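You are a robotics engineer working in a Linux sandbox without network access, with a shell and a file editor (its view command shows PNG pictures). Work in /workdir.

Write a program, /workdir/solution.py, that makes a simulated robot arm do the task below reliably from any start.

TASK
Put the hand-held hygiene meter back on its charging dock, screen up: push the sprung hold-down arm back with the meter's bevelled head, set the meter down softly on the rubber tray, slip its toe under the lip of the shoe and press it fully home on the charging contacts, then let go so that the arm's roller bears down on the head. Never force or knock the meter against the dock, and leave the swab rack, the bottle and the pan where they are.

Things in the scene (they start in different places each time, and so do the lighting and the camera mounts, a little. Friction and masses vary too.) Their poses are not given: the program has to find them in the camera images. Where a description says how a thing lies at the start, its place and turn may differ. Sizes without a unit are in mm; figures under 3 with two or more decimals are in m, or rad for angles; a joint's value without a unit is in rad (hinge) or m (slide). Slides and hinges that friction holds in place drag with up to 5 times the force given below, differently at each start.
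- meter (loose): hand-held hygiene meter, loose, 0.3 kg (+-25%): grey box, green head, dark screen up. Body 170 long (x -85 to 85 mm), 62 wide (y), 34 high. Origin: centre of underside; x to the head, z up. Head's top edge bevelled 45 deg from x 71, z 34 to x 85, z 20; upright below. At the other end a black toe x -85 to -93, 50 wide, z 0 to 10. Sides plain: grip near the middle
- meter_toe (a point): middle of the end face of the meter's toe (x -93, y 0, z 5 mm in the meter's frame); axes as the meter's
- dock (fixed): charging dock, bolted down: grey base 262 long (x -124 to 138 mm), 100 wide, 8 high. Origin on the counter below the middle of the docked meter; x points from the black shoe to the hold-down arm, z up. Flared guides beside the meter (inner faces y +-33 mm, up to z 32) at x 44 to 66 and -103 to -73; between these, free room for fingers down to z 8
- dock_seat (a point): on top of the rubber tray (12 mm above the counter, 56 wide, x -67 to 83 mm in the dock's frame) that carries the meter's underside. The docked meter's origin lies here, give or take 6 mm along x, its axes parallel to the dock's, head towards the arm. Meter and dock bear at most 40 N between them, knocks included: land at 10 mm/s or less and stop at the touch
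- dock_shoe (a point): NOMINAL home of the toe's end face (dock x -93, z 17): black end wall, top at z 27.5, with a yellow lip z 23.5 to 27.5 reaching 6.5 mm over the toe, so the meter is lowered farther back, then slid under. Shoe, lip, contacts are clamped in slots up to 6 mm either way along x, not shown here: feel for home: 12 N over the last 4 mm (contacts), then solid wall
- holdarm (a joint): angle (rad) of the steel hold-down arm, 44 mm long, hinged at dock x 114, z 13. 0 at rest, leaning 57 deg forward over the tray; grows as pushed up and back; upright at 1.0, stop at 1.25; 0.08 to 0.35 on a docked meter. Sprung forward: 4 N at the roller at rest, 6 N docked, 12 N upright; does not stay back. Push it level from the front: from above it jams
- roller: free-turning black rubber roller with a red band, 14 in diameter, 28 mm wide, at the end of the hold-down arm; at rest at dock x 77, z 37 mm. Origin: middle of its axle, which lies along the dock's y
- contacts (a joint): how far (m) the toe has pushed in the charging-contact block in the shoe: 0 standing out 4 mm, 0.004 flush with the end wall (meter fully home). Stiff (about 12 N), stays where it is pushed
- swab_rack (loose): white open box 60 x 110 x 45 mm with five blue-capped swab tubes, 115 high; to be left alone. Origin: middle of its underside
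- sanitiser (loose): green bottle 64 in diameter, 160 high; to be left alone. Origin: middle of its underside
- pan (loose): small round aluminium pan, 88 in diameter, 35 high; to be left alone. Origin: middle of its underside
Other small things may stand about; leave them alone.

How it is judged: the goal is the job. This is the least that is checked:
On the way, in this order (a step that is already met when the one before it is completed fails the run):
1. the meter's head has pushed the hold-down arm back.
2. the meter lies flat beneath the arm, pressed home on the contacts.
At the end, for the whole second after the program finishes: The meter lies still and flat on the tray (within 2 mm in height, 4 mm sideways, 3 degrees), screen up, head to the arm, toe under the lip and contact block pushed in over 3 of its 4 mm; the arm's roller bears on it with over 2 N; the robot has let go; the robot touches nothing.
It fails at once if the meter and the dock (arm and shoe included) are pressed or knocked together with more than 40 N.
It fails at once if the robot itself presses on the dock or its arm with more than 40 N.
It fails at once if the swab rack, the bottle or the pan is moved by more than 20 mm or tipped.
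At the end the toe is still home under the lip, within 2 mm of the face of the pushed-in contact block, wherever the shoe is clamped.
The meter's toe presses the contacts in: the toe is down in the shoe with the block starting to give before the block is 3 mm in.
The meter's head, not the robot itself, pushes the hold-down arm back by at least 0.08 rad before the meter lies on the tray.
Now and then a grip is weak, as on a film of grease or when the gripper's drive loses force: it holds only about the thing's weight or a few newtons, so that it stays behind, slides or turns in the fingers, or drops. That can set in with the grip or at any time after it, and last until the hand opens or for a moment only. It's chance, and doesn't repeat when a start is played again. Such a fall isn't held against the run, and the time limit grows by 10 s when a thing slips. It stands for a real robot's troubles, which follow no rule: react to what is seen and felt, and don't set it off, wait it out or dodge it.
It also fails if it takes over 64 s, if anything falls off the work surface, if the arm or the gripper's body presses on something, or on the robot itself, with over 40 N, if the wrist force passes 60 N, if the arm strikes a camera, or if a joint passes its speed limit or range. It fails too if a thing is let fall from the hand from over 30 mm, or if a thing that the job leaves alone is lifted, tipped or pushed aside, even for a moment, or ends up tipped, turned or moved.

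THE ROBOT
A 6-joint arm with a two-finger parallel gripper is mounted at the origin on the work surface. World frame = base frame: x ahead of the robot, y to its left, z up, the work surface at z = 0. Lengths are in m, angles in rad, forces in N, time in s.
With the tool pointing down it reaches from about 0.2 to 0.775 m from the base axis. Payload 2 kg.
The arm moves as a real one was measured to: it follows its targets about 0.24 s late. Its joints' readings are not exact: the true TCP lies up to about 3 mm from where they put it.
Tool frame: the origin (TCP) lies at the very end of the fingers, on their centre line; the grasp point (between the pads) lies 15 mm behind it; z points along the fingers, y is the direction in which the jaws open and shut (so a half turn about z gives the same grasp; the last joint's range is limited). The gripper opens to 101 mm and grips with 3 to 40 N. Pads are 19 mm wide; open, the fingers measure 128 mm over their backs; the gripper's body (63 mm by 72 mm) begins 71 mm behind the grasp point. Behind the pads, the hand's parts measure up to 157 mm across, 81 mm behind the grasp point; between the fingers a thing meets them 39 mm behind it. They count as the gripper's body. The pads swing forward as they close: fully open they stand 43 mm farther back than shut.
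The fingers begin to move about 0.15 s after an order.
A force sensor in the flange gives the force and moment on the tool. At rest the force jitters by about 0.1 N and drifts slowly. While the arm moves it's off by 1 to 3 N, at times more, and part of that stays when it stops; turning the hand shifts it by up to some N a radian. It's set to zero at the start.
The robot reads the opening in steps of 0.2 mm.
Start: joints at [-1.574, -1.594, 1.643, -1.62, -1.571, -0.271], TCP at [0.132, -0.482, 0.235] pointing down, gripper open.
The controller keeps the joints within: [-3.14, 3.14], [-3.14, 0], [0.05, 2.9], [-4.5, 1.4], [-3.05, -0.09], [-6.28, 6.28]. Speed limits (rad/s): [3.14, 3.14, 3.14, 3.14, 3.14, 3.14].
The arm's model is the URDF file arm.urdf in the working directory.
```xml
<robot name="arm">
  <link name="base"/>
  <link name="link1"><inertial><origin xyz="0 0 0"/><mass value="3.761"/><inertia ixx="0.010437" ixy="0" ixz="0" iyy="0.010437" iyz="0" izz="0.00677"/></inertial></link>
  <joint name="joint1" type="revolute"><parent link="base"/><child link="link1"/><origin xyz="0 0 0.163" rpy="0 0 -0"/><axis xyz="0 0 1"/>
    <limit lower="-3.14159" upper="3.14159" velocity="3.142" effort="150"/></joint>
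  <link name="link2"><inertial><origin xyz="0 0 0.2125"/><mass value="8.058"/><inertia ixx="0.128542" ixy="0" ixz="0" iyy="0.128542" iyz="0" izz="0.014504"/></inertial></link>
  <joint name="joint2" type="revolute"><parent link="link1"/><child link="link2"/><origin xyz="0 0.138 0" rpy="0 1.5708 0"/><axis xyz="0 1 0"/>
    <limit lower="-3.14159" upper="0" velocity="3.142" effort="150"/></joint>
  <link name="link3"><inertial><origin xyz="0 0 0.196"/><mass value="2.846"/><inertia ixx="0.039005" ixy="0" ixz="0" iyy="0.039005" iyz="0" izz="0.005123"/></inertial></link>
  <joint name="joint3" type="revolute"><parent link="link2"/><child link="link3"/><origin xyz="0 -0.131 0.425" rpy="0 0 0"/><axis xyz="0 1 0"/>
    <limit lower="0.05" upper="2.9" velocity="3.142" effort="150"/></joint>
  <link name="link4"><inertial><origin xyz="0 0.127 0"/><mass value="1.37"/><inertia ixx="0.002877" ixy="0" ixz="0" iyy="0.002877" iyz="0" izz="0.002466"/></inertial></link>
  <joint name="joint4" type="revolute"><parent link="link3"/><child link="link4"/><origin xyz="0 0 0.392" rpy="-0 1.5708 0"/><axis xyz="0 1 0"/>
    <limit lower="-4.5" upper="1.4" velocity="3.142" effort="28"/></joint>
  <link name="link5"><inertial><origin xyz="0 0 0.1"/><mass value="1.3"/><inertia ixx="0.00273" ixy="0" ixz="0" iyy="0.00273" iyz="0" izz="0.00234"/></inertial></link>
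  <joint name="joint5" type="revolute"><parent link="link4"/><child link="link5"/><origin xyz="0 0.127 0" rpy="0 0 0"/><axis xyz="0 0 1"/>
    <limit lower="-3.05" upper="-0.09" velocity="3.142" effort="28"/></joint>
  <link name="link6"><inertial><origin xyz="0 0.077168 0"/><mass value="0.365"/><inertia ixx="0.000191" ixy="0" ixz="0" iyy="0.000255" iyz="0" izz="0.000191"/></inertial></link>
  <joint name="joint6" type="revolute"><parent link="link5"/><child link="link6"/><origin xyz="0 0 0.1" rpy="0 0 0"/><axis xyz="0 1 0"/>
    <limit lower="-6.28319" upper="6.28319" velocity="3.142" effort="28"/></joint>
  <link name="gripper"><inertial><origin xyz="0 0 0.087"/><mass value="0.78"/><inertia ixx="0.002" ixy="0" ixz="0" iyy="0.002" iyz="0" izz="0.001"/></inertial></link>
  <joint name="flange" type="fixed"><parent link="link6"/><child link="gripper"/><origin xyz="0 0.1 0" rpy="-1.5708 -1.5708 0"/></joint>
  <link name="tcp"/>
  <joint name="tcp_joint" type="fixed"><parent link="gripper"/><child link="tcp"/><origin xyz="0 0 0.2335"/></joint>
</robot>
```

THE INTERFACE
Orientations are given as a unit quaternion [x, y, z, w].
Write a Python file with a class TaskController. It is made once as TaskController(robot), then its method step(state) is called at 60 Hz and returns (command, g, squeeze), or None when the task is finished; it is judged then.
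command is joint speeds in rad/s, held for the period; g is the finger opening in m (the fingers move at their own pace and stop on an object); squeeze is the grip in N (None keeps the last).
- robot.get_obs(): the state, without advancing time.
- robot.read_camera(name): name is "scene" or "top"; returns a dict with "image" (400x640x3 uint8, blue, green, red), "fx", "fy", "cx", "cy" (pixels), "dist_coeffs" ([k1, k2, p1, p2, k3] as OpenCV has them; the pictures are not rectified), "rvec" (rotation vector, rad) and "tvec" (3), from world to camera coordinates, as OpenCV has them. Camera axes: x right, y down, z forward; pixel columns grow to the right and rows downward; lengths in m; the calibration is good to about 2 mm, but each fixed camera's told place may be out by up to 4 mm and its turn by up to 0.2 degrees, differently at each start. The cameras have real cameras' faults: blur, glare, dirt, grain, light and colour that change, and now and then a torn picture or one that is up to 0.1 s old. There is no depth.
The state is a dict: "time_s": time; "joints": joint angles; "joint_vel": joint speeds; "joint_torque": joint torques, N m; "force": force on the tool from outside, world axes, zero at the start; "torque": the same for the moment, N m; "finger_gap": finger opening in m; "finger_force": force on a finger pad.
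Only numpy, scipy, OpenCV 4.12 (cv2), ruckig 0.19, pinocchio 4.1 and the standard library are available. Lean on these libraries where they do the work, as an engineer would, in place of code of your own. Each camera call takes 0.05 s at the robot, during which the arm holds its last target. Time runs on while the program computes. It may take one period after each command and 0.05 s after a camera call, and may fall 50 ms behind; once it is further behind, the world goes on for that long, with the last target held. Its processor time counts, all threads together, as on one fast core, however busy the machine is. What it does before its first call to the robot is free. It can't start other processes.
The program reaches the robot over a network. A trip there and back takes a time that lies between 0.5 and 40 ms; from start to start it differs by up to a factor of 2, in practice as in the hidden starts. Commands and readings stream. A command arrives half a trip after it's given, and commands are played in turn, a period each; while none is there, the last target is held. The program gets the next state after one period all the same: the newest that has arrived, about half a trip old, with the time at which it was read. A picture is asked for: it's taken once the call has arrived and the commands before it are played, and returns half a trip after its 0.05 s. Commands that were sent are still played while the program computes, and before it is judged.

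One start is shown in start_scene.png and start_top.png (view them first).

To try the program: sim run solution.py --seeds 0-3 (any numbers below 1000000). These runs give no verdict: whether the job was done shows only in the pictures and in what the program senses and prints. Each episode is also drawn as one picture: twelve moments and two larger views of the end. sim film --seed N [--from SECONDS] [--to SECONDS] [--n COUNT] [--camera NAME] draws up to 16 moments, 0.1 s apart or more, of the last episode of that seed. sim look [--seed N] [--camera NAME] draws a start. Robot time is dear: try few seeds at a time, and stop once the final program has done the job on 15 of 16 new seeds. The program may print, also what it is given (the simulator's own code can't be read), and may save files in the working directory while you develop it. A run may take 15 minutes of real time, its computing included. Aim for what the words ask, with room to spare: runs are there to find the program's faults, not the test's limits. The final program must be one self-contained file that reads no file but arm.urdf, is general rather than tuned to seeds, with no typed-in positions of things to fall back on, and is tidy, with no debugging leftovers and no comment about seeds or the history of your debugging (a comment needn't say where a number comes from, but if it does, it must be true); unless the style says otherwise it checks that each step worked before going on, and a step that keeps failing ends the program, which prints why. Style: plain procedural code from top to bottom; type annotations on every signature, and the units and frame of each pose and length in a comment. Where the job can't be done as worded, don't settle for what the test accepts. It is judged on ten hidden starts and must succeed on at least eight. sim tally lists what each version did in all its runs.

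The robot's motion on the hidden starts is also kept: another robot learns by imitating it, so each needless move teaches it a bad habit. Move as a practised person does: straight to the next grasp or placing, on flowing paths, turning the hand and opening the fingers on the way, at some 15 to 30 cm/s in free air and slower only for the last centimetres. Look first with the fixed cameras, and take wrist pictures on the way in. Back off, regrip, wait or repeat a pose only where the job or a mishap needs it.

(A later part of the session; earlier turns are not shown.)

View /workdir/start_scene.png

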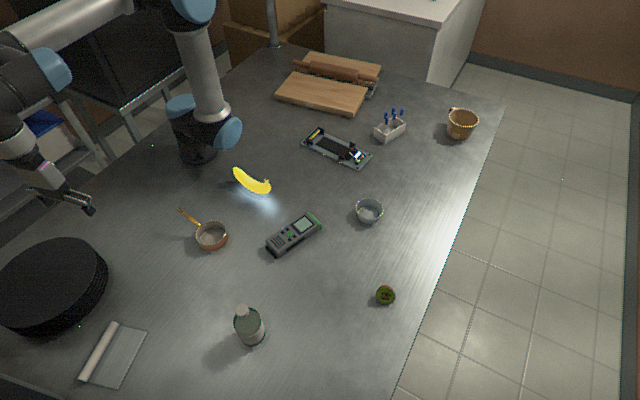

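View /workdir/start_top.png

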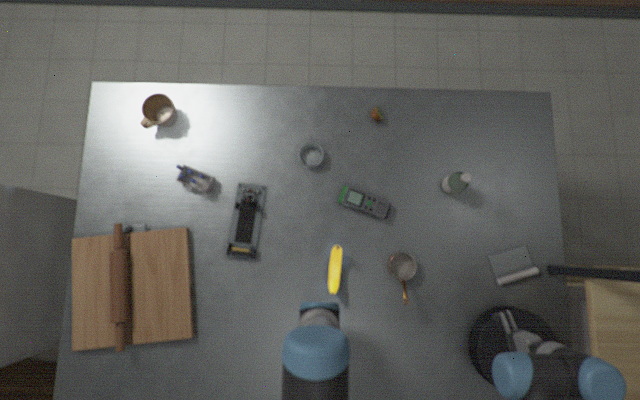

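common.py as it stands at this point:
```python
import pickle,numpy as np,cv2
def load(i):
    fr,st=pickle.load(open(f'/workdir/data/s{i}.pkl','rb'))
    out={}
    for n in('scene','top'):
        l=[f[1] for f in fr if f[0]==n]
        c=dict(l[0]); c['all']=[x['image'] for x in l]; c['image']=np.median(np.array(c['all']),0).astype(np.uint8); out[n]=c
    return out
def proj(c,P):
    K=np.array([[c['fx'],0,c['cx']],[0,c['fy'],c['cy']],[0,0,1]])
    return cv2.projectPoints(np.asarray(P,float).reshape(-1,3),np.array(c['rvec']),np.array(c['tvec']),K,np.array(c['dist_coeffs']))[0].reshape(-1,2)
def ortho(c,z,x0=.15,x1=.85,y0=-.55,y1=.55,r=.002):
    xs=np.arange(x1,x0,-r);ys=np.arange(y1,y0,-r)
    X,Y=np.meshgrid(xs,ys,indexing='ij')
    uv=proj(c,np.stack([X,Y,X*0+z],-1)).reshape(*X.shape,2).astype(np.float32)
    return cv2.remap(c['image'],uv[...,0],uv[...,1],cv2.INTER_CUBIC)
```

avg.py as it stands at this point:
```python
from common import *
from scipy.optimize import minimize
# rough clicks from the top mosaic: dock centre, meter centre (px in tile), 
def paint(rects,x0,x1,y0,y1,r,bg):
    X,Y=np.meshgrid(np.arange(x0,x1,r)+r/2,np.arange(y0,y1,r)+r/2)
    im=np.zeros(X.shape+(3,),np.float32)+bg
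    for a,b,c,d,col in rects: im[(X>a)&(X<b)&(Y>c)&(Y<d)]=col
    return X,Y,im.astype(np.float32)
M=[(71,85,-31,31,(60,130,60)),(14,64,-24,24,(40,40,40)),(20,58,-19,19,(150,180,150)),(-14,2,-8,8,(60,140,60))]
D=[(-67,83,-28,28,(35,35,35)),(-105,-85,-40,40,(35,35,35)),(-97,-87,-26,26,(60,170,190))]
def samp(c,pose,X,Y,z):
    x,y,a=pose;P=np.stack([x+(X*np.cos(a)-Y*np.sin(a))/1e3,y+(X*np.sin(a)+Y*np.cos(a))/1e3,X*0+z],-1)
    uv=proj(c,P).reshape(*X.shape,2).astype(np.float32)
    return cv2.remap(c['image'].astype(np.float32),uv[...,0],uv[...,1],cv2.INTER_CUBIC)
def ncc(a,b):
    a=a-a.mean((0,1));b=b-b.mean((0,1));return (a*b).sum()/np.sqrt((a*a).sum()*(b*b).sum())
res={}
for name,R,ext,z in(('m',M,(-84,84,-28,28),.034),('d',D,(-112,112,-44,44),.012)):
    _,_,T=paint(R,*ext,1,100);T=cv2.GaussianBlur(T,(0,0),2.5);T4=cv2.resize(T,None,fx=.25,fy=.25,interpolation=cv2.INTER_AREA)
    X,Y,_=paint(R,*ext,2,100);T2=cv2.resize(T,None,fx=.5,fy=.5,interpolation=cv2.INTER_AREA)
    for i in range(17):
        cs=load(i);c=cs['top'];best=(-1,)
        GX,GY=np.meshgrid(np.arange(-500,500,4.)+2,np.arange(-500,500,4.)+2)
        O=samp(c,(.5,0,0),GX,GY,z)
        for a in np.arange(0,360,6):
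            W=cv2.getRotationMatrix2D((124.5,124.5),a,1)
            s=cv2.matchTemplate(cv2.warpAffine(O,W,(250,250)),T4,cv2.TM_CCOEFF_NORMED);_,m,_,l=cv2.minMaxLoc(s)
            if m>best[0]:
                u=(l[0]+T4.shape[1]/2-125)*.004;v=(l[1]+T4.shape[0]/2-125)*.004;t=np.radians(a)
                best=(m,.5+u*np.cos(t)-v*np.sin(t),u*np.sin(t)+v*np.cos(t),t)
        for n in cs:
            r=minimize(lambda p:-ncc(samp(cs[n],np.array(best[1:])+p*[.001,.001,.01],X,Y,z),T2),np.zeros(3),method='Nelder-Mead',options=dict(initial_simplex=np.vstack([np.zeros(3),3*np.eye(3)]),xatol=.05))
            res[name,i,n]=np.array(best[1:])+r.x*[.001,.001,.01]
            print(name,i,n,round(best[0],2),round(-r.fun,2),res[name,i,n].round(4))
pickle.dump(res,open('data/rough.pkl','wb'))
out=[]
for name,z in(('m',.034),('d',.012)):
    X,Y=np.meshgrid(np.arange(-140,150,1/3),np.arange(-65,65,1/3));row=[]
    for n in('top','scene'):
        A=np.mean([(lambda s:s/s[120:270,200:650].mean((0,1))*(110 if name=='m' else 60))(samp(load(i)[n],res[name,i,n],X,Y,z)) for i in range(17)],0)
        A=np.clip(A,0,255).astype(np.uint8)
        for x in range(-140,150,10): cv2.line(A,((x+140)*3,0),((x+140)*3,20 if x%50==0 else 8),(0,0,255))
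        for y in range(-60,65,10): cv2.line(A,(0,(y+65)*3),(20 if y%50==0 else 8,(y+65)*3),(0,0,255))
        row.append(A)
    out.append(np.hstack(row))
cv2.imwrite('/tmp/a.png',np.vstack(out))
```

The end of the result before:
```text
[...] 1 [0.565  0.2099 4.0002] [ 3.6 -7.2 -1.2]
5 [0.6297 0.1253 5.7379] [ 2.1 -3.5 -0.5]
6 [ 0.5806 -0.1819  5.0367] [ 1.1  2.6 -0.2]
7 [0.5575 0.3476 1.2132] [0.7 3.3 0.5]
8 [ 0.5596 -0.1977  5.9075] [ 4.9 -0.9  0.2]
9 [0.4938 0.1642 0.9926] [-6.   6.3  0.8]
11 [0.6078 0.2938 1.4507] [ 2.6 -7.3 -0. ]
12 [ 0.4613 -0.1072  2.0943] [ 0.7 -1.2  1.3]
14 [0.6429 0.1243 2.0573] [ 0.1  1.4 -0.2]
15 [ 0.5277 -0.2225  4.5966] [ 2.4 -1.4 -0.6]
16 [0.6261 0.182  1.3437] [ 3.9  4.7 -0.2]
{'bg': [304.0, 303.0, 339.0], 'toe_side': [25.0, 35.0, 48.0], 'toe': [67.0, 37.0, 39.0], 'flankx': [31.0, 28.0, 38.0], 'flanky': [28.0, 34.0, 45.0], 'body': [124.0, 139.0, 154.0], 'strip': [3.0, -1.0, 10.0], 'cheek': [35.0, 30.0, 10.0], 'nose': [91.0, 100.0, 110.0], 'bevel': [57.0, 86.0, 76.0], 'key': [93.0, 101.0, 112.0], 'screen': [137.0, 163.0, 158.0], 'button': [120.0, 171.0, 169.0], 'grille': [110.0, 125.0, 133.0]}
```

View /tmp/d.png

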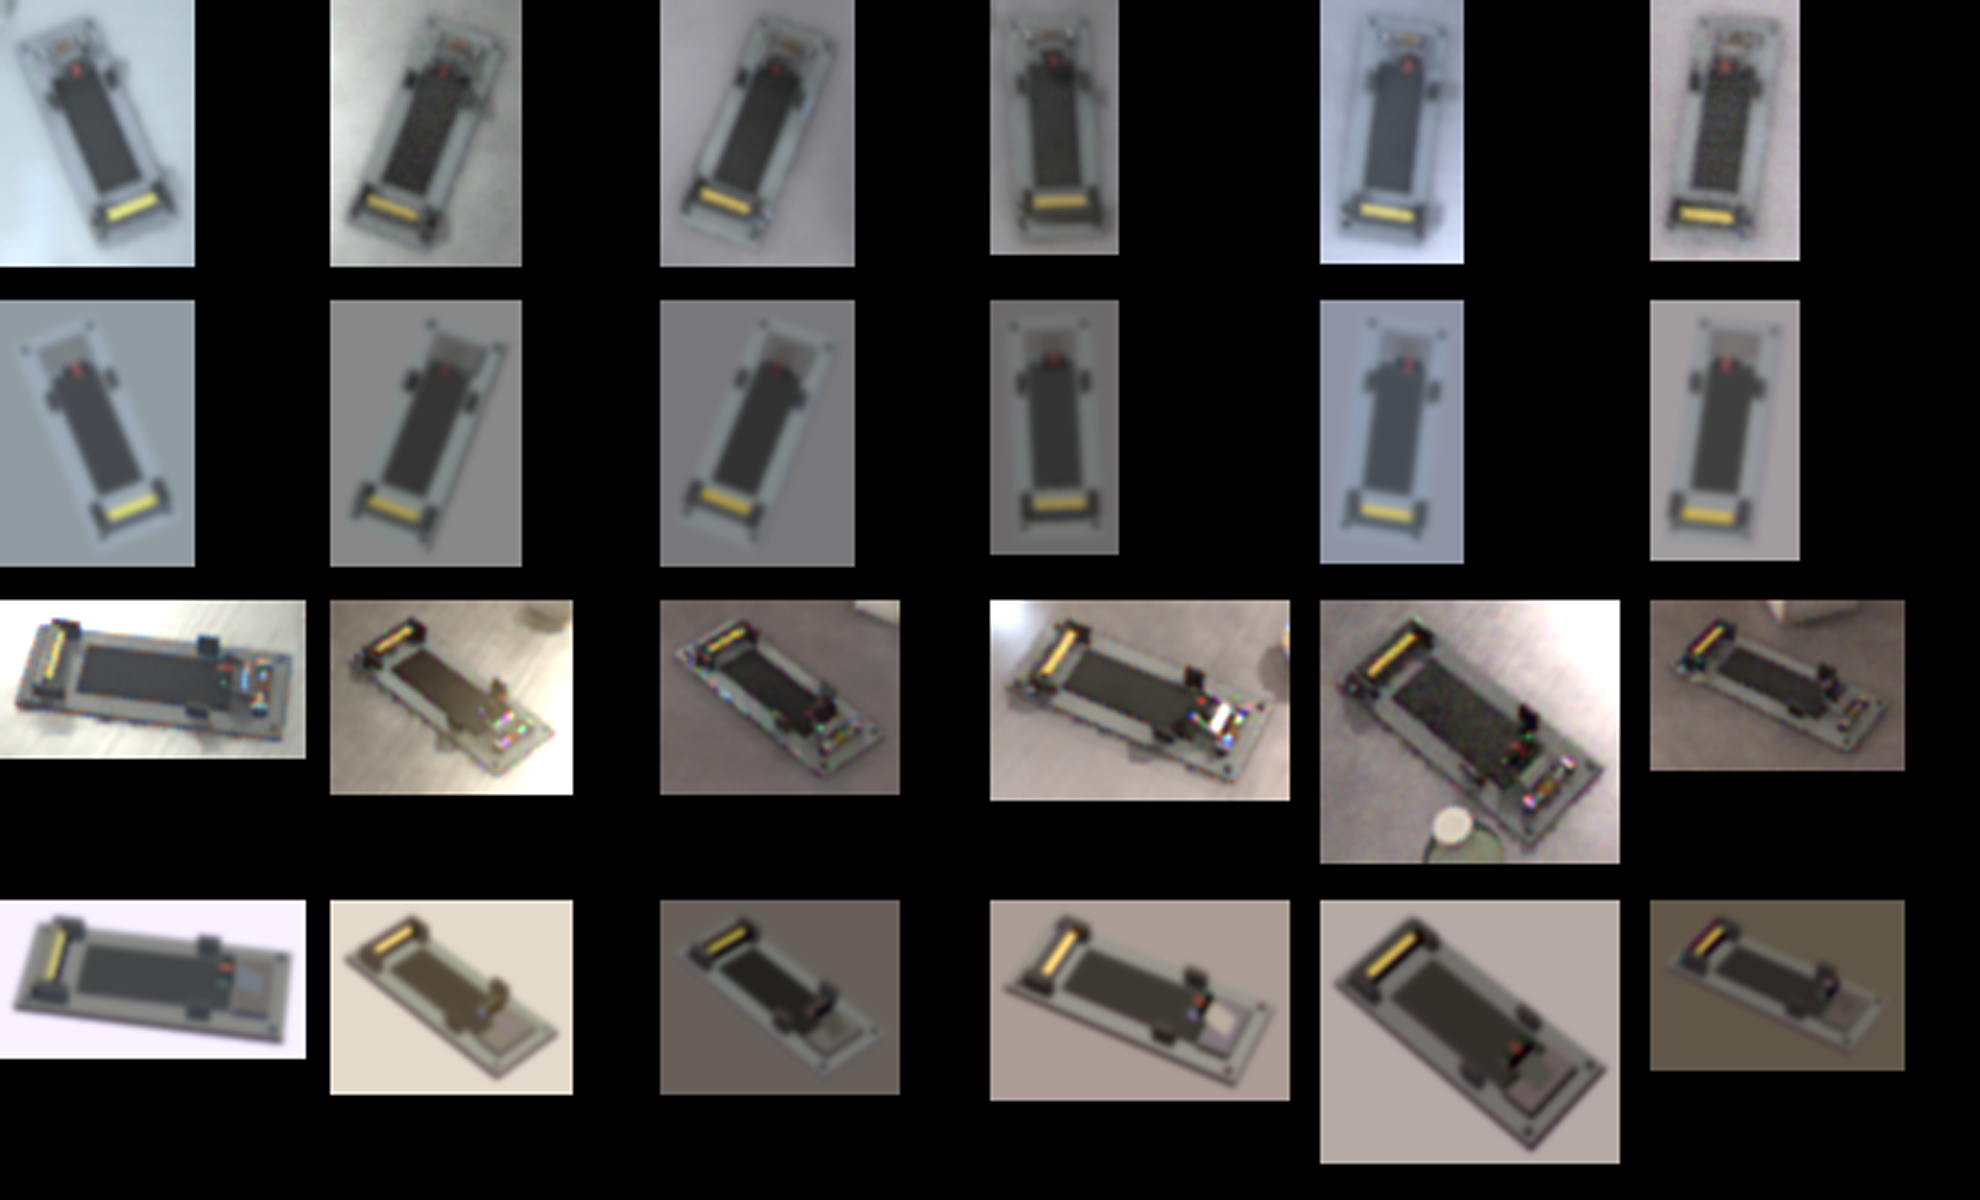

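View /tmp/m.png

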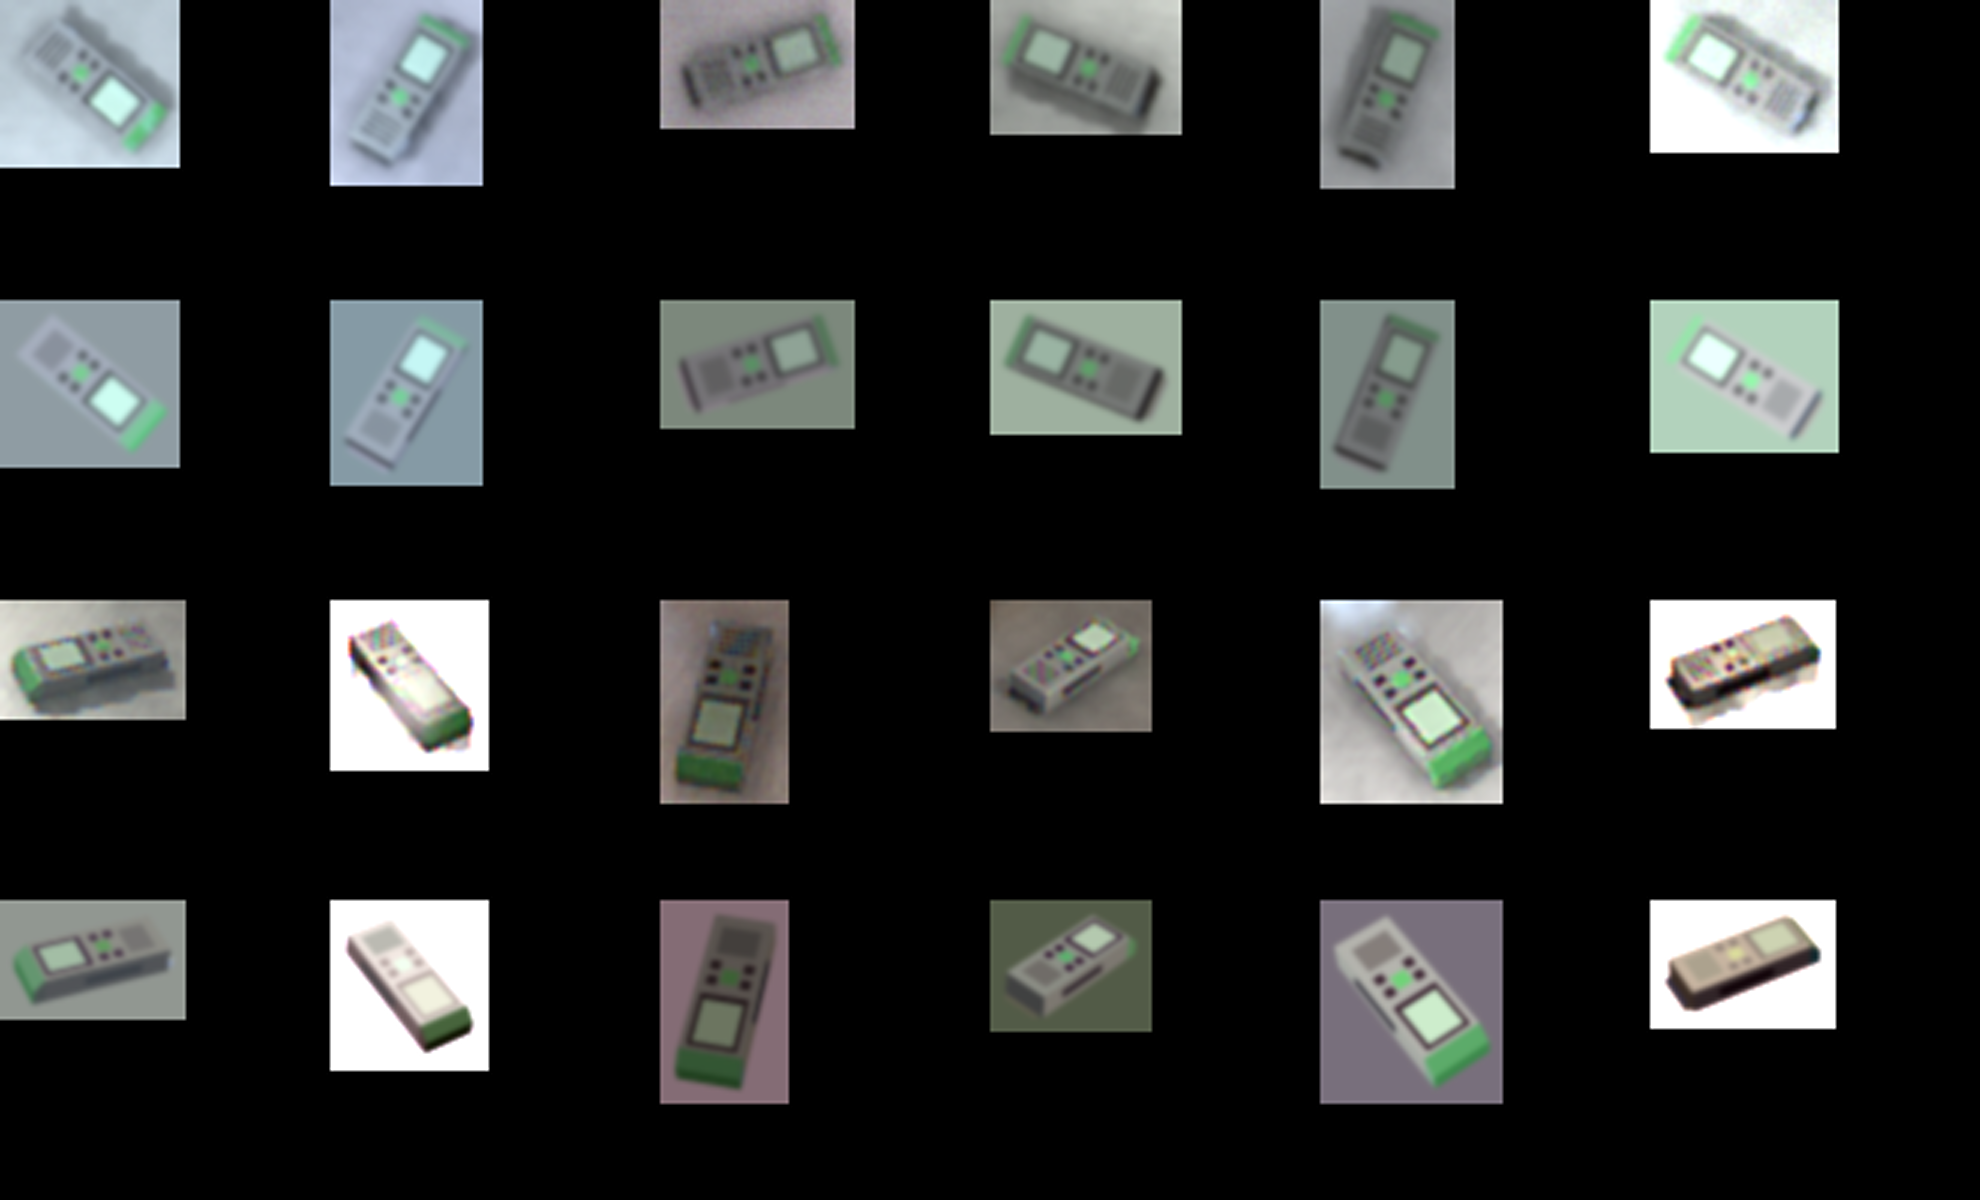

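```bash
cd /workdir; cat > p1.py <<'E'
"""Put the hygiene meter back on its charging dock.

Lengths are in m, angles in rad, forces in N and times in s unless a comment says otherwise.
A pose is a 4x4 matrix; its comment names the frame that it is given in.
"""
from collections.abc import Callable, Generator, Sequence
from dataclasses import dataclass, field
from typing import Any

import cv2
import numpy as np
import pinocchio as pin
import ruckig
from scipy.optimize import least_squares
from scipy.spatial.transform import Rotation

Array = np.ndarray
Camera = dict[str, Any]
Face = tuple[str, list[tuple[float, float, float]]]  # paint, four corners (mm, part's frame)
Shape = tuple[Array, Array, Array]  # corners (m, part's frame), patch of each face, patch colours
Command = tuple[Array, float, float]  # joint speeds (rad/s), finger opening (m), squeeze (N)
Steps = Generator[Command, None, Any]


def pose(x: float = 0, y: float = 0, z: float = 0,
         roll: float = 0, pitch: float = 0, yaw: float = 0) -> Array:
    """Pose from a shift (m) and turns (rad) about the fixed x, y and z axes."""
    matrix = np.eye(4)
    matrix[:3, :3] = pin.rpy.rpyToMatrix(float(roll), float(pitch), float(yaw))
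    matrix[:3, 3] = x, y, z
    return matrix


def coordinates(matrix: Array) -> Array:
    """x, y, z (m), roll, pitch, yaw (rad) of a pose, in the frame that it is given in."""
    return np.r_[matrix[:3, 3], pin.rpy.matrixToRpy(matrix[:3, :3])]


# ---------------------------------------------------------------- what the parts look like

PAINT = {  # blue, green, red
    "body": (105, 105, 105), "grille": (80, 80, 80), "black": (30, 30, 30), "green": (65, 130, 60),
    "screen": (150, 175, 145), "base": (105, 105, 100), "tray": (38, 38, 38), "guide": (42, 42, 42),
    "steel": (85, 85, 88), "yellow": (60, 195, 215), "red": (45, 45, 150),
}


def lid(paint: str, x0: float, x1: float, y0: float, y1: float, z: float) -> list[Face]:
    """An upward-facing rectangle (mm, part's frame)."""
    return [(paint, [(x0, y0, z), (x1, y0, z), (x1, y1, z), (x0, y1, z)])]


def box(paint: str, x0: float, x1: float, y0: float, y1: float, z0: float, z1: float) -> list[Face]:
    """The sides and top of a box (mm, part's frame)."""
    ring = [(x0, y0), (x1, y0), (x1, y1), (x0, y1), (x0, y0)]
    sides = [(paint, [(*a, z0), (*b, z0), (*b, z1), (*a, z1)]) for a, b in zip(ring, ring[1:])]
    return sides + lid(paint, x0, x1, y0, y1, z1)


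def make_shape(faces: list[Face]) -> Shape:
    """Group faces, listed in drawing order, into patches of one paint that face the same way."""
    corners = np.array([points for _, points in faces]) / 1000
    normals = np.sign(np.cross(corners[:, 2] - corners[:, 0], corners[:, 3] - corners[:, 1]).round(9))
    keys = [(paint, *normal) for (paint, _), normal in zip(faces, normals.tolist())]
    patches = list(dict.fromkeys(keys))
    colours = [np.array(PAINT[paint]) * (1.0 if up > 0 else 0.65) for paint, _, _, up in patches]
    return corners, np.array([patches.index(key) + 1 for key in keys]), np.array([PAINT["body"], *colours])


def meter_shape() -> Shape:
    """The meter (figures in mm, meter frame)."""
    faces = box("black", -93, -85, -25, 25, 0, 10) + box("body", -85, 71, -31, 31, 0, 34)
    faces += box("black", -50, 20, -31, 31, 11, 22)[0:3:2]
    faces += [("green", [(71, -31, 0), (85, -31, 0), (85, -31, 20), (71, -31, 34)]),
              ("green", [(85, 31, 0), (71, 31, 0), (71, 31, 34), (85, 31, 20)]),
              ("green", [(85, -31, 0), (85, 31, 0), (85, 31, 20), (85, -31, 20)]),
              ("green", [(71, -31, 34), (85, -31, 20), (85, 31, 20), (71, 31, 34)])]
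    faces += lid("black", 9, 66, -24, 24, 34.5) + lid("screen", 15.5, 61, -19.5, 19.5, 34.5)
    faces += lid("green", -21, -5, -8, 8, 34.5) + lid("grille", -71, -39.5, -20, 20, 34)
    for x in (-25, -7):
        for y in (-17, 17):
            faces += lid("black", x - 4.5, x + 4.5, y - 4.5, y + 4.5, 34.5)
    return make_shape(faces)


def dock_shape(shoe: float) -> Shape:
    """The empty dock (figures in mm, dock frame) with its shoe shifted by `shoe` (m, dock x)."""
    wall = -93 + 1000 * shoe
    faces = box("base", -124, 138, -50, 50, 0, 8) + box("tray", -67, 83, -28, 28, 8, 12)
    for x in (-112, 127):
        for y in (-41, 41):
            faces += lid("black", x - 3.5, x + 3.5, y - 3.5, y + 3.5, 9)
    faces += box("steel", 88, 121, -30, 30, 8, 16)
    faces += box("guide", -103, -73, 33, 43, 8, 32) + box("guide", 44, 66, 33, 41, 8, 32)
    faces += box("black", wall - 13, wall, -33, 33, 8, 27.5)
    faces += lid("yellow", wall - 3, wall + 6.5, -29, 29, 27.5)
    faces += box("tray", 71, 83, -14, 14, 31, 43) + lid("red", 71, 83, -4, 4, 43)
    faces += box("guide", -103, -73, -43, -33, 8, 32) + box("guide", 44, 66, -41, -33, 8, 32)
    return make_shape(faces)


METER = meter_shape()


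# ---------------------------------------------------------------- finding them in the pictures

BLUR = {"scene": 0.9, "top": 1.15}  # px, of each camera's picture once it is smoothed
FINE = 4  # drawn samples along a pixel's side
CELL = 0.004  # m, side of a cell in the map of the counter
REACH = 0.8  # m, the map covers world x 0 to REACH and world y -REACH to REACH


def photograph(robot: Any, name: str, count: int = 3) -> Camera:
    """A camera's calibration and the median of some pictures, which drops grain and torn ones."""
    shots = [robot.read_camera(name) for _ in range(count)]
    image = np.sort([shot["image"] for shot in shots], axis=0)[count // 2].astype(np.float32)
    return {**shots[-1], "name": name, "image": cv2.GaussianBlur(image, (0, 0), 0.7),
            "rotation": Rotation.from_rotvec(shots[-1]["rvec"]).as_matrix()}


def project(camera: Camera, part: Array, points: Array) -> Array:
    """Pixels (column, row) of points (m, part's frame) of a part at pose `part` (world)."""
    seen = points @ (camera["rotation"] @ part[:3, :3]).T + camera["rotation"] @ part[:3, 3] + camera["tvec"]
    x, y = seen[..., 0] / seen[..., 2], seen[..., 1] / seen[..., 2]
    k1, k2, p1, p2, k3 = camera["dist_coeffs"]
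    r2 = x * x + y * y
    radial = 1 + r2 * (k1 + r2 * (k2 + r2 * k3))
    return np.stack([camera["fx"] * (x * radial + 2 * p1 * x * y + p2 * (r2 + 2 * x * x)) + camera["cx"],
                     camera["fy"] * (y * radial + 2 * p2 * x * y + p1 * (r2 + 2 * y * y)) + camera["cy"]], -1)


def draw(shape: Shape, pixels: Array, size: Sequence[int]) -> Array:
    """Patch numbers, FINE samples to the pixel, of a shape with its corners at `pixels`."""
    fine = (pixels + 0.5) * FINE - 0.5
    a, b = fine[:, 2] - fine[:, 0], fine[:, 3] - fine[:, 1]
    facing = a[:, 0] * b[:, 1] < a[:, 1] * b[:, 0]
    canvas = np.zeros((size[1] * FINE, size[0] * FINE), np.uint8)
    for polygon, patch in zip(np.round(fine[facing] * 16).astype(np.int32), shape[1][facing]):
        cv2.fillConvexPoly(canvas, polygon, int(patch), shift=4)
    return canvas


def contrast(image: Array) -> Array:
    """Local contrast of a map in brightness, greenness and yellowness."""
    blue, green, red = cv2.split(np.log(image + 20))
    layers = cv2.merge([(blue + green + red) / 3, 2 * green - red - blue, (red + green) / 2 - blue])
    return layers - cv2.GaussianBlur(layers, (0, 0), 3)


def search(cameras: list[Camera], shape: Shape, height: float, count: int) -> list[Array]:
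    """The likeliest level poses (world) of a part whose markings lie `height` (m, world z) up."""
    x, y = np.meshgrid(np.arange(0, REACH, CELL), np.arange(-REACH, REACH, CELL))
    grid = np.stack([x, y, np.full_like(x, height)], -1).astype(np.float32)
    counter = sum(contrast(cv2.remap(camera["image"], project(camera, np.eye(4), grid).astype(np.float32), None,
                                     cv2.INTER_LINEAR, borderMode=cv2.BORDER_REPLICATE)) for camera in cameras)
    half = int(np.linalg.norm(shape[0][..., :2], axis=-1).max() / CELL)
    size = (2 * half + 1, 2 * half + 1)
    plan = shape[2][draw(shape, shape[0][..., :2] * (1, -1) / CELL + half, size)[::-1]].astype(np.float32)
    plan = contrast(cv2.GaussianBlur(cv2.resize(plan, size, interpolation=cv2.INTER_AREA), (0, 0), 1))
    counter /= np.sqrt(cv2.GaussianBlur((counter ** 2).sum(-1), (0, 0), 8) + 0.005)[..., None]
    yaws = np.radians(np.arange(0, 360, 8))
    turned = [cv2.warpAffine(plan, cv2.getRotationMatrix2D((half, half), -np.degrees(yaw), 1), size) for yaw in yaws]
    scores = np.array([cv2.matchTemplate(counter, template, cv2.TM_CCORR) for template in turned])
    found = []
    for _ in range(count):
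        turn, row, column = np.unravel_index(scores.argmax(), scores.shape)
        found.append(pose(x[0, column + half], y[row + half, 0], yaw=yaws[turn]))
        near = np.cos(yaws - yaws[turn]) > 0.5
        scores[near, max(row - 12, 0):row + 13, max(column - 12, 0):column + 13] = 0
    return found


def comparison(camera: Camera, shape: Shape, part: Array,
               screens: Sequence[Array] = ()) -> Callable[[Shape, Array], Array]:
    """A function that gives the pixel errors of a shape at a pose (world) close to `part` (world).

    Each patch's colour is fitted as well, so light and glare don't matter. Pixels behind
    `screens`, convex bodies given by their corners (m, world), are left out.
    """
    pixels = project(camera, part, shape[0])
    low = np.clip(pixels.min((0, 1)).astype(int) - 3, 0, np.array(camera["image"].shape[1::-1]) - 1)
    image = camera["image"][low[1]:, low[0]:][:max(int(pixels[..., 1].max()) + 5 - low[1], 1),
                                              :max(int(pixels[..., 0].max()) + 5 - low[0], 1)]
    rows, columns = image.shape[:2]
    used = cv2.resize(np.float32(draw(shape, pixels - low, (columns, rows)) > 0), (columns, rows),
                      interpolation=cv2.INTER_AREA)
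    for corners in screens:
        cv2.fillConvexPoly(used, cv2.convexHull(np.int32(np.round(project(camera, np.eye(4), corners) - low))), 0)
    row, column = np.nonzero(used > 0.9)
    if len(row) < 60:
        return lambda shape, part: np.ones(1)
    seen = image[row, column] - image[row, column].mean(0)
    seen /= seen.std()
    patches = len(shape[2])
    bins = (np.arange(rows * FINE)[:, None] // FINE * columns + np.arange(columns * FINE) // FINE) * patches
    lighting = np.column_stack([np.ones(len(row)), row / rows, column / columns])
    stiffness = np.diag([1.0] * patches + [0.01] * 3)

    def errors(shape: Shape, part: Array) -> Array:
        drawn = draw(shape, project(camera, part, shape[0]) - low, (columns, rows))
        cover = np.bincount((bins + drawn).ravel(), minlength=rows * columns * patches).astype(np.float32)
        cover = cv2.GaussianBlur(cover.reshape(rows, columns, patches) / FINE ** 2, (5, 5), BLUR[camera["name"]])
        basis = np.column_stack([cover[row, column], lighting])
        painted = basis[:, :patches] @ shape[2]
        painted -= painted.mean(0)
        rest = seen - painted * max((painted * seen).sum() / (painted ** 2).sum(), 0)
        return (rest - basis @ np.linalg.solve(basis.T @ basis + stiffness, basis.T @ rest)).ravel()

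    return errors


def fit(cameras: list[Camera], model: Callable[[Array], tuple[Shape, Array]], units: Sequence[float],
        screens: Sequence[Array] = (), rounds: int = 2) -> tuple[Array, float]:
    """Parameters, starting from zero, for which the model's shape and pose (world) match the pictures.

    `units` holds, for each parameter, a change that shifts the part by about a third of a pixel.
    Also returns the share of the pictures' variance that is left unexplained.
    """
    best = np.zeros(len(units))
    for _ in range(rounds):
        views = [comparison(camera, *model(best * units), screens) for camera in cameras]

        def errors(steps: Array) -> Array:
            shape, part = model(steps * units)
            return np.concatenate([view(shape, part) for view in views])

        def slopes(steps: Array) -> Array:
            return np.column_stack([errors(steps + half) - errors(steps - half) for half in np.eye(len(units)) / 2])

        result = least_squares(lambda move: errors(best + move), np.zeros(len(units)),
                               lambda move: slopes(best + move), loss="soft_l1", f_scale=0.4,
                               x_scale=4.0, ftol=3e-3, max_nfev=6)
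        best = best + result.x
    return best * units, float(np.mean(result.fun ** 2))
E
cat > t1.py <<'E'
from p1 import *
import pickle,time,sys
cv2.setNumThreads(1)
class R:
    def __init__(s,i): s.f=pickle.load(open(f'data/s{i}.pkl','rb'))[0]
    def read_camera(s,n):
        k=[i for i,f in enumerate(s.f) if f[0]==n][0];return s.f.pop(k)[1]
np.set_printoptions(suppress=True,linewidth=200,precision=1)
U=np.array([1e3,1e3,57.3,1e3])
if __name__=='__main__':
  for i in range(17):
    r=R(i);cams=[photograph(r,n) for n in('top','scene')]
    t=time.time();ms=search(cams,METER,.034,2);ds=search(cams,dock_shape(0),.015,2);t1=time.time()-t
    for k,(m,d) in enumerate(zip(ms,ds)):
        t=time.time()
        fm=[fit([c],lambda p:(METER,m@pose(p[0],p[1],yaw=p[2])),[.001,.001,.015]) for c in cams]
        fd=[fit([c],lambda p:(dock_shape(p[3]),d@pose(p[0],p[1],yaw=p[2])),[.001,.001,.012,.001]) for c in cams]
        if k==0:print(i,'%.2f %.2f'%(t1,time.time()-t),'M',m[:2,3]*1e3,*[(f[0]*U[:3]) for f in fm],'%.2f %.2f'%(fm[0][1],fm[1][1]),'D',*[f[0]*U for f in fd],'%.2f %.2f'%(fd[0][1],fd[1][1]),end='')
        else: print('  2nd',*['%.2f'%f[1] for f in fm+fd])
E
export OMP_NUM_THREADS=1 OPENBLAS_NUM_THREADS=1; python t1.py
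```

```text
0 7.00 0.84 M [700. -60.] [-1.5 -5.4  0.5] [0.5 1.1 1.2] 0.06 0.09 D [ 4.5  2.4  3.7 -4.8] [-7.9  2.6  2.4 12.9] 0.16 0.22  2nd 0.19 0.12 0.13 0.23
1 6.41 0.97 M [564. 204.] [-4.9 -3.  -2.7] [-1.3  4.7 -3.7] 0.05 0.08 D [ 3.1 -1.2 -3.5 -2.3] [  5.7 -10.2  -3.1  -4.1] 0.05 0.20  2nd 0.06 0.04 0.56 0.44
2 6.65 0.95 M [ 560. -144.] [-4.1  5.9 -5.4] [ 0.9  0.8 -5.6] 0.05 0.13 D [-0.1  1.3 -2.9  0.3] [-7.3  2.2 -2.2  2.2] 0.07 0.10  2nd 0.33 0.21 0.26 0.22
3 6.69 1.17 M [ 560. -116.] [ 0.8  2.  -2.2] [-2.9  3.1 -2.5] 0.07 0.08 D [2.4 0.9 4.6 6.4] [-1.4  3.6  4.6  7.4] 0.08 0.17  2nd 0.05 0.21 0.23 0.31
4 6.83 1.16 M [516. 256.] [-2.2  2.5 -2.6] [-2.1  1.6 -2.3] 0.06 0.06 D [-0.8 -0.1  3.2  2.4] [-0.9  1.6  4.   7.6] 0.07 0.24  2nd 0.09 0.39 0.35 0.34
5 6.59 1.04 M [632. 124.] [-2.  -0.3  0.9] [ 0.4 -1.9  0.4] 0.06 0.20 D [ 3.1  0.8 -2.2 -2. ] [ 4.7 -1.6 -1.7 -0. ] 0.06 0.22  2nd 0.14 0.49 0.45 0.42
6 6.69 0.99 M [ 584. -184.] [-1.8 -2.6  1.1] [-4.7 -0.8  0.4] 0.10 0.15 D [ 6.   0.5  2.4 -4.6] [ 6.2  2.8  2.7 -1.4] 0.12 0.18  2nd 0.13 0.48 0.17 0.27
7 5.66 0.78 M [556. 348.] [ 1.2 -1.3 -2. ] [ 3.7 -1.6 -1.8] 0.07 0.09 D [  5.5   2.2   3.2 -13.6] [ 5.2  3.8  3.6 -2.1] 0.09 0.28  2nd 0.19 0.32 0.46 0.43
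8 5.39 0.98 M [ 564. -196.] [-2.7 -3.5  3.2] [ 1.7 -2.3  3. ] 0.13 0.10 D [ 1.5  6.6  4.8 -3.8] [ 7.6  1.   5.4 -3.4] 0.07 0.17  2nd 0.28 0.43 0.50 0.44
9 5.67 0.56 M [488. 168.] [ 0.7 -7.3  1.7] [1.5 1.3 1.5] 0.09 0.11 D [ 0.8 -2.4 -3.5  3.8] [-5.7  2.5 -3.   3.8] 0.06 0.28  2nd 0.38 0.18 0.29 0.29
10 5.82 0.66 M [ 508. -220.] [-0.5 -4.6  4. ] [ 0.5 -0.2  4.1] 0.11 0.15 D [-2.3  0.2 -0.1  4.1] [-1.4  4.7 -0.1  6.6] 0.12 0.21  2nd 0.05 0.58 0.32 0.13
11 5.16 0.68 M [608. 292.] [3.3 0.8 3.1] [-4.6 -3.4  3.4] 0.12 0.12 D [-4.8  3.6  1.3  5.7] [ 1.2 -0.   1.6 -2. ] 0.08 0.16  2nd 0.18 0.40 0.22 0.32
12 5.10 0.77 M [ 460. -108.] [ 0.7 -1.9  0.4] [-1.  -1.6  1.5] 0.04 0.10 D [ 9.3  2.7  3.  -3.4] [  9.3  -1.2   3.3 -11.7] 0.06 0.18  2nd 0.09 0.39 0.19 0.27
13 5.23 0.74 M [520. 260.] [ 1.6 -2.   4.8] [-2.  -0.6  5.4] 0.08 0.14 D [ 1.5  1.6 -3.1  3.8] [-2.2 -0.2 -3.   6.2] 0.06 0.13  2nd 0.25 0.27 0.27 0.28
14 5.46 0.65 M [644. 128.] [-2.1  2.8 -2.1] [-1.3  1.9 -2.1] 0.12 0.17 D [-1.4  2.2  1.   2.3] [-1.   1.8  0.8  6.1] 0.06 0.11  2nd 0.09 0.30 0.21 0.31
15 5.33 0.85 M [ 528. -224.] [ 0.2 -1.  -0.3] [ 0.1  2.1 -1.3] 0.08 0.05 D [-0.3  1.6  3.1  2.8] [ 1.7  0.5  3.  -2.7] 0.07 0.20  2nd 0.16 0.51 0.24 0.33
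16 4.79 1.04 M [628. 184.] [-1.2  1.6 -3.3] [ 3.2 -1.7 -2.7] 0.11 0.10 D [ 0.9 -4.3  1.  -1.7] [4.8 1.4 1.4 0.4] 0.06 0.15  2nd 0.19 0.32 0.40 0.48
```

```bash
cd /workdir; cat > t2.py <<'E'
from t1 import *
X,_=pickle.load(open('data/fit_d.pkl','rb'))
rows=[]
for i in (7,11,12,4,15,3):
    r=R(i);row=[]
    for n in('top','scene'):
        c=photograph(r,n);x=X[i,n];d=pose(x[0],x[1],yaw=x[2])
        p,s=fit([c],lambda p:(dock_shape(p[3]),d@pose(p[0],p[1],yaw=p[2])),[.001,.001,.012,.001]);d=d@pose(p[0],p[1],yaw=p[2])
        gx,gy=np.meshgrid(np.arange(-140,150,1/3),np.arange(-55,55,1/2.));g=np.stack([gx,gy,gx*0+27.5],-1)/1000
        A=cv2.remap(c['image'],project(c,d,g).astype(np.float32),None,cv2.INTER_CUBIC);A=np.clip(A*150/np.percentile(A,70),0,255).astype(np.uint8)
        for x in(-96+p[3]*1e3,-86.5+p[3]*1e3): cv2.line(A,(int((x+140)*3),0),(int((x+140)*3),60),(0,0,255))
        cv2.putText(A,'%d %.1f'%(i,p[3]*1e3),(400,20),0,.7,(0,0,255));row.append(A)
    rows.append(np.hstack(row))
cv2.imwrite('/tmp/a.png',np.vstack(rows))
E
python t2.py
```

View /tmp/a.png

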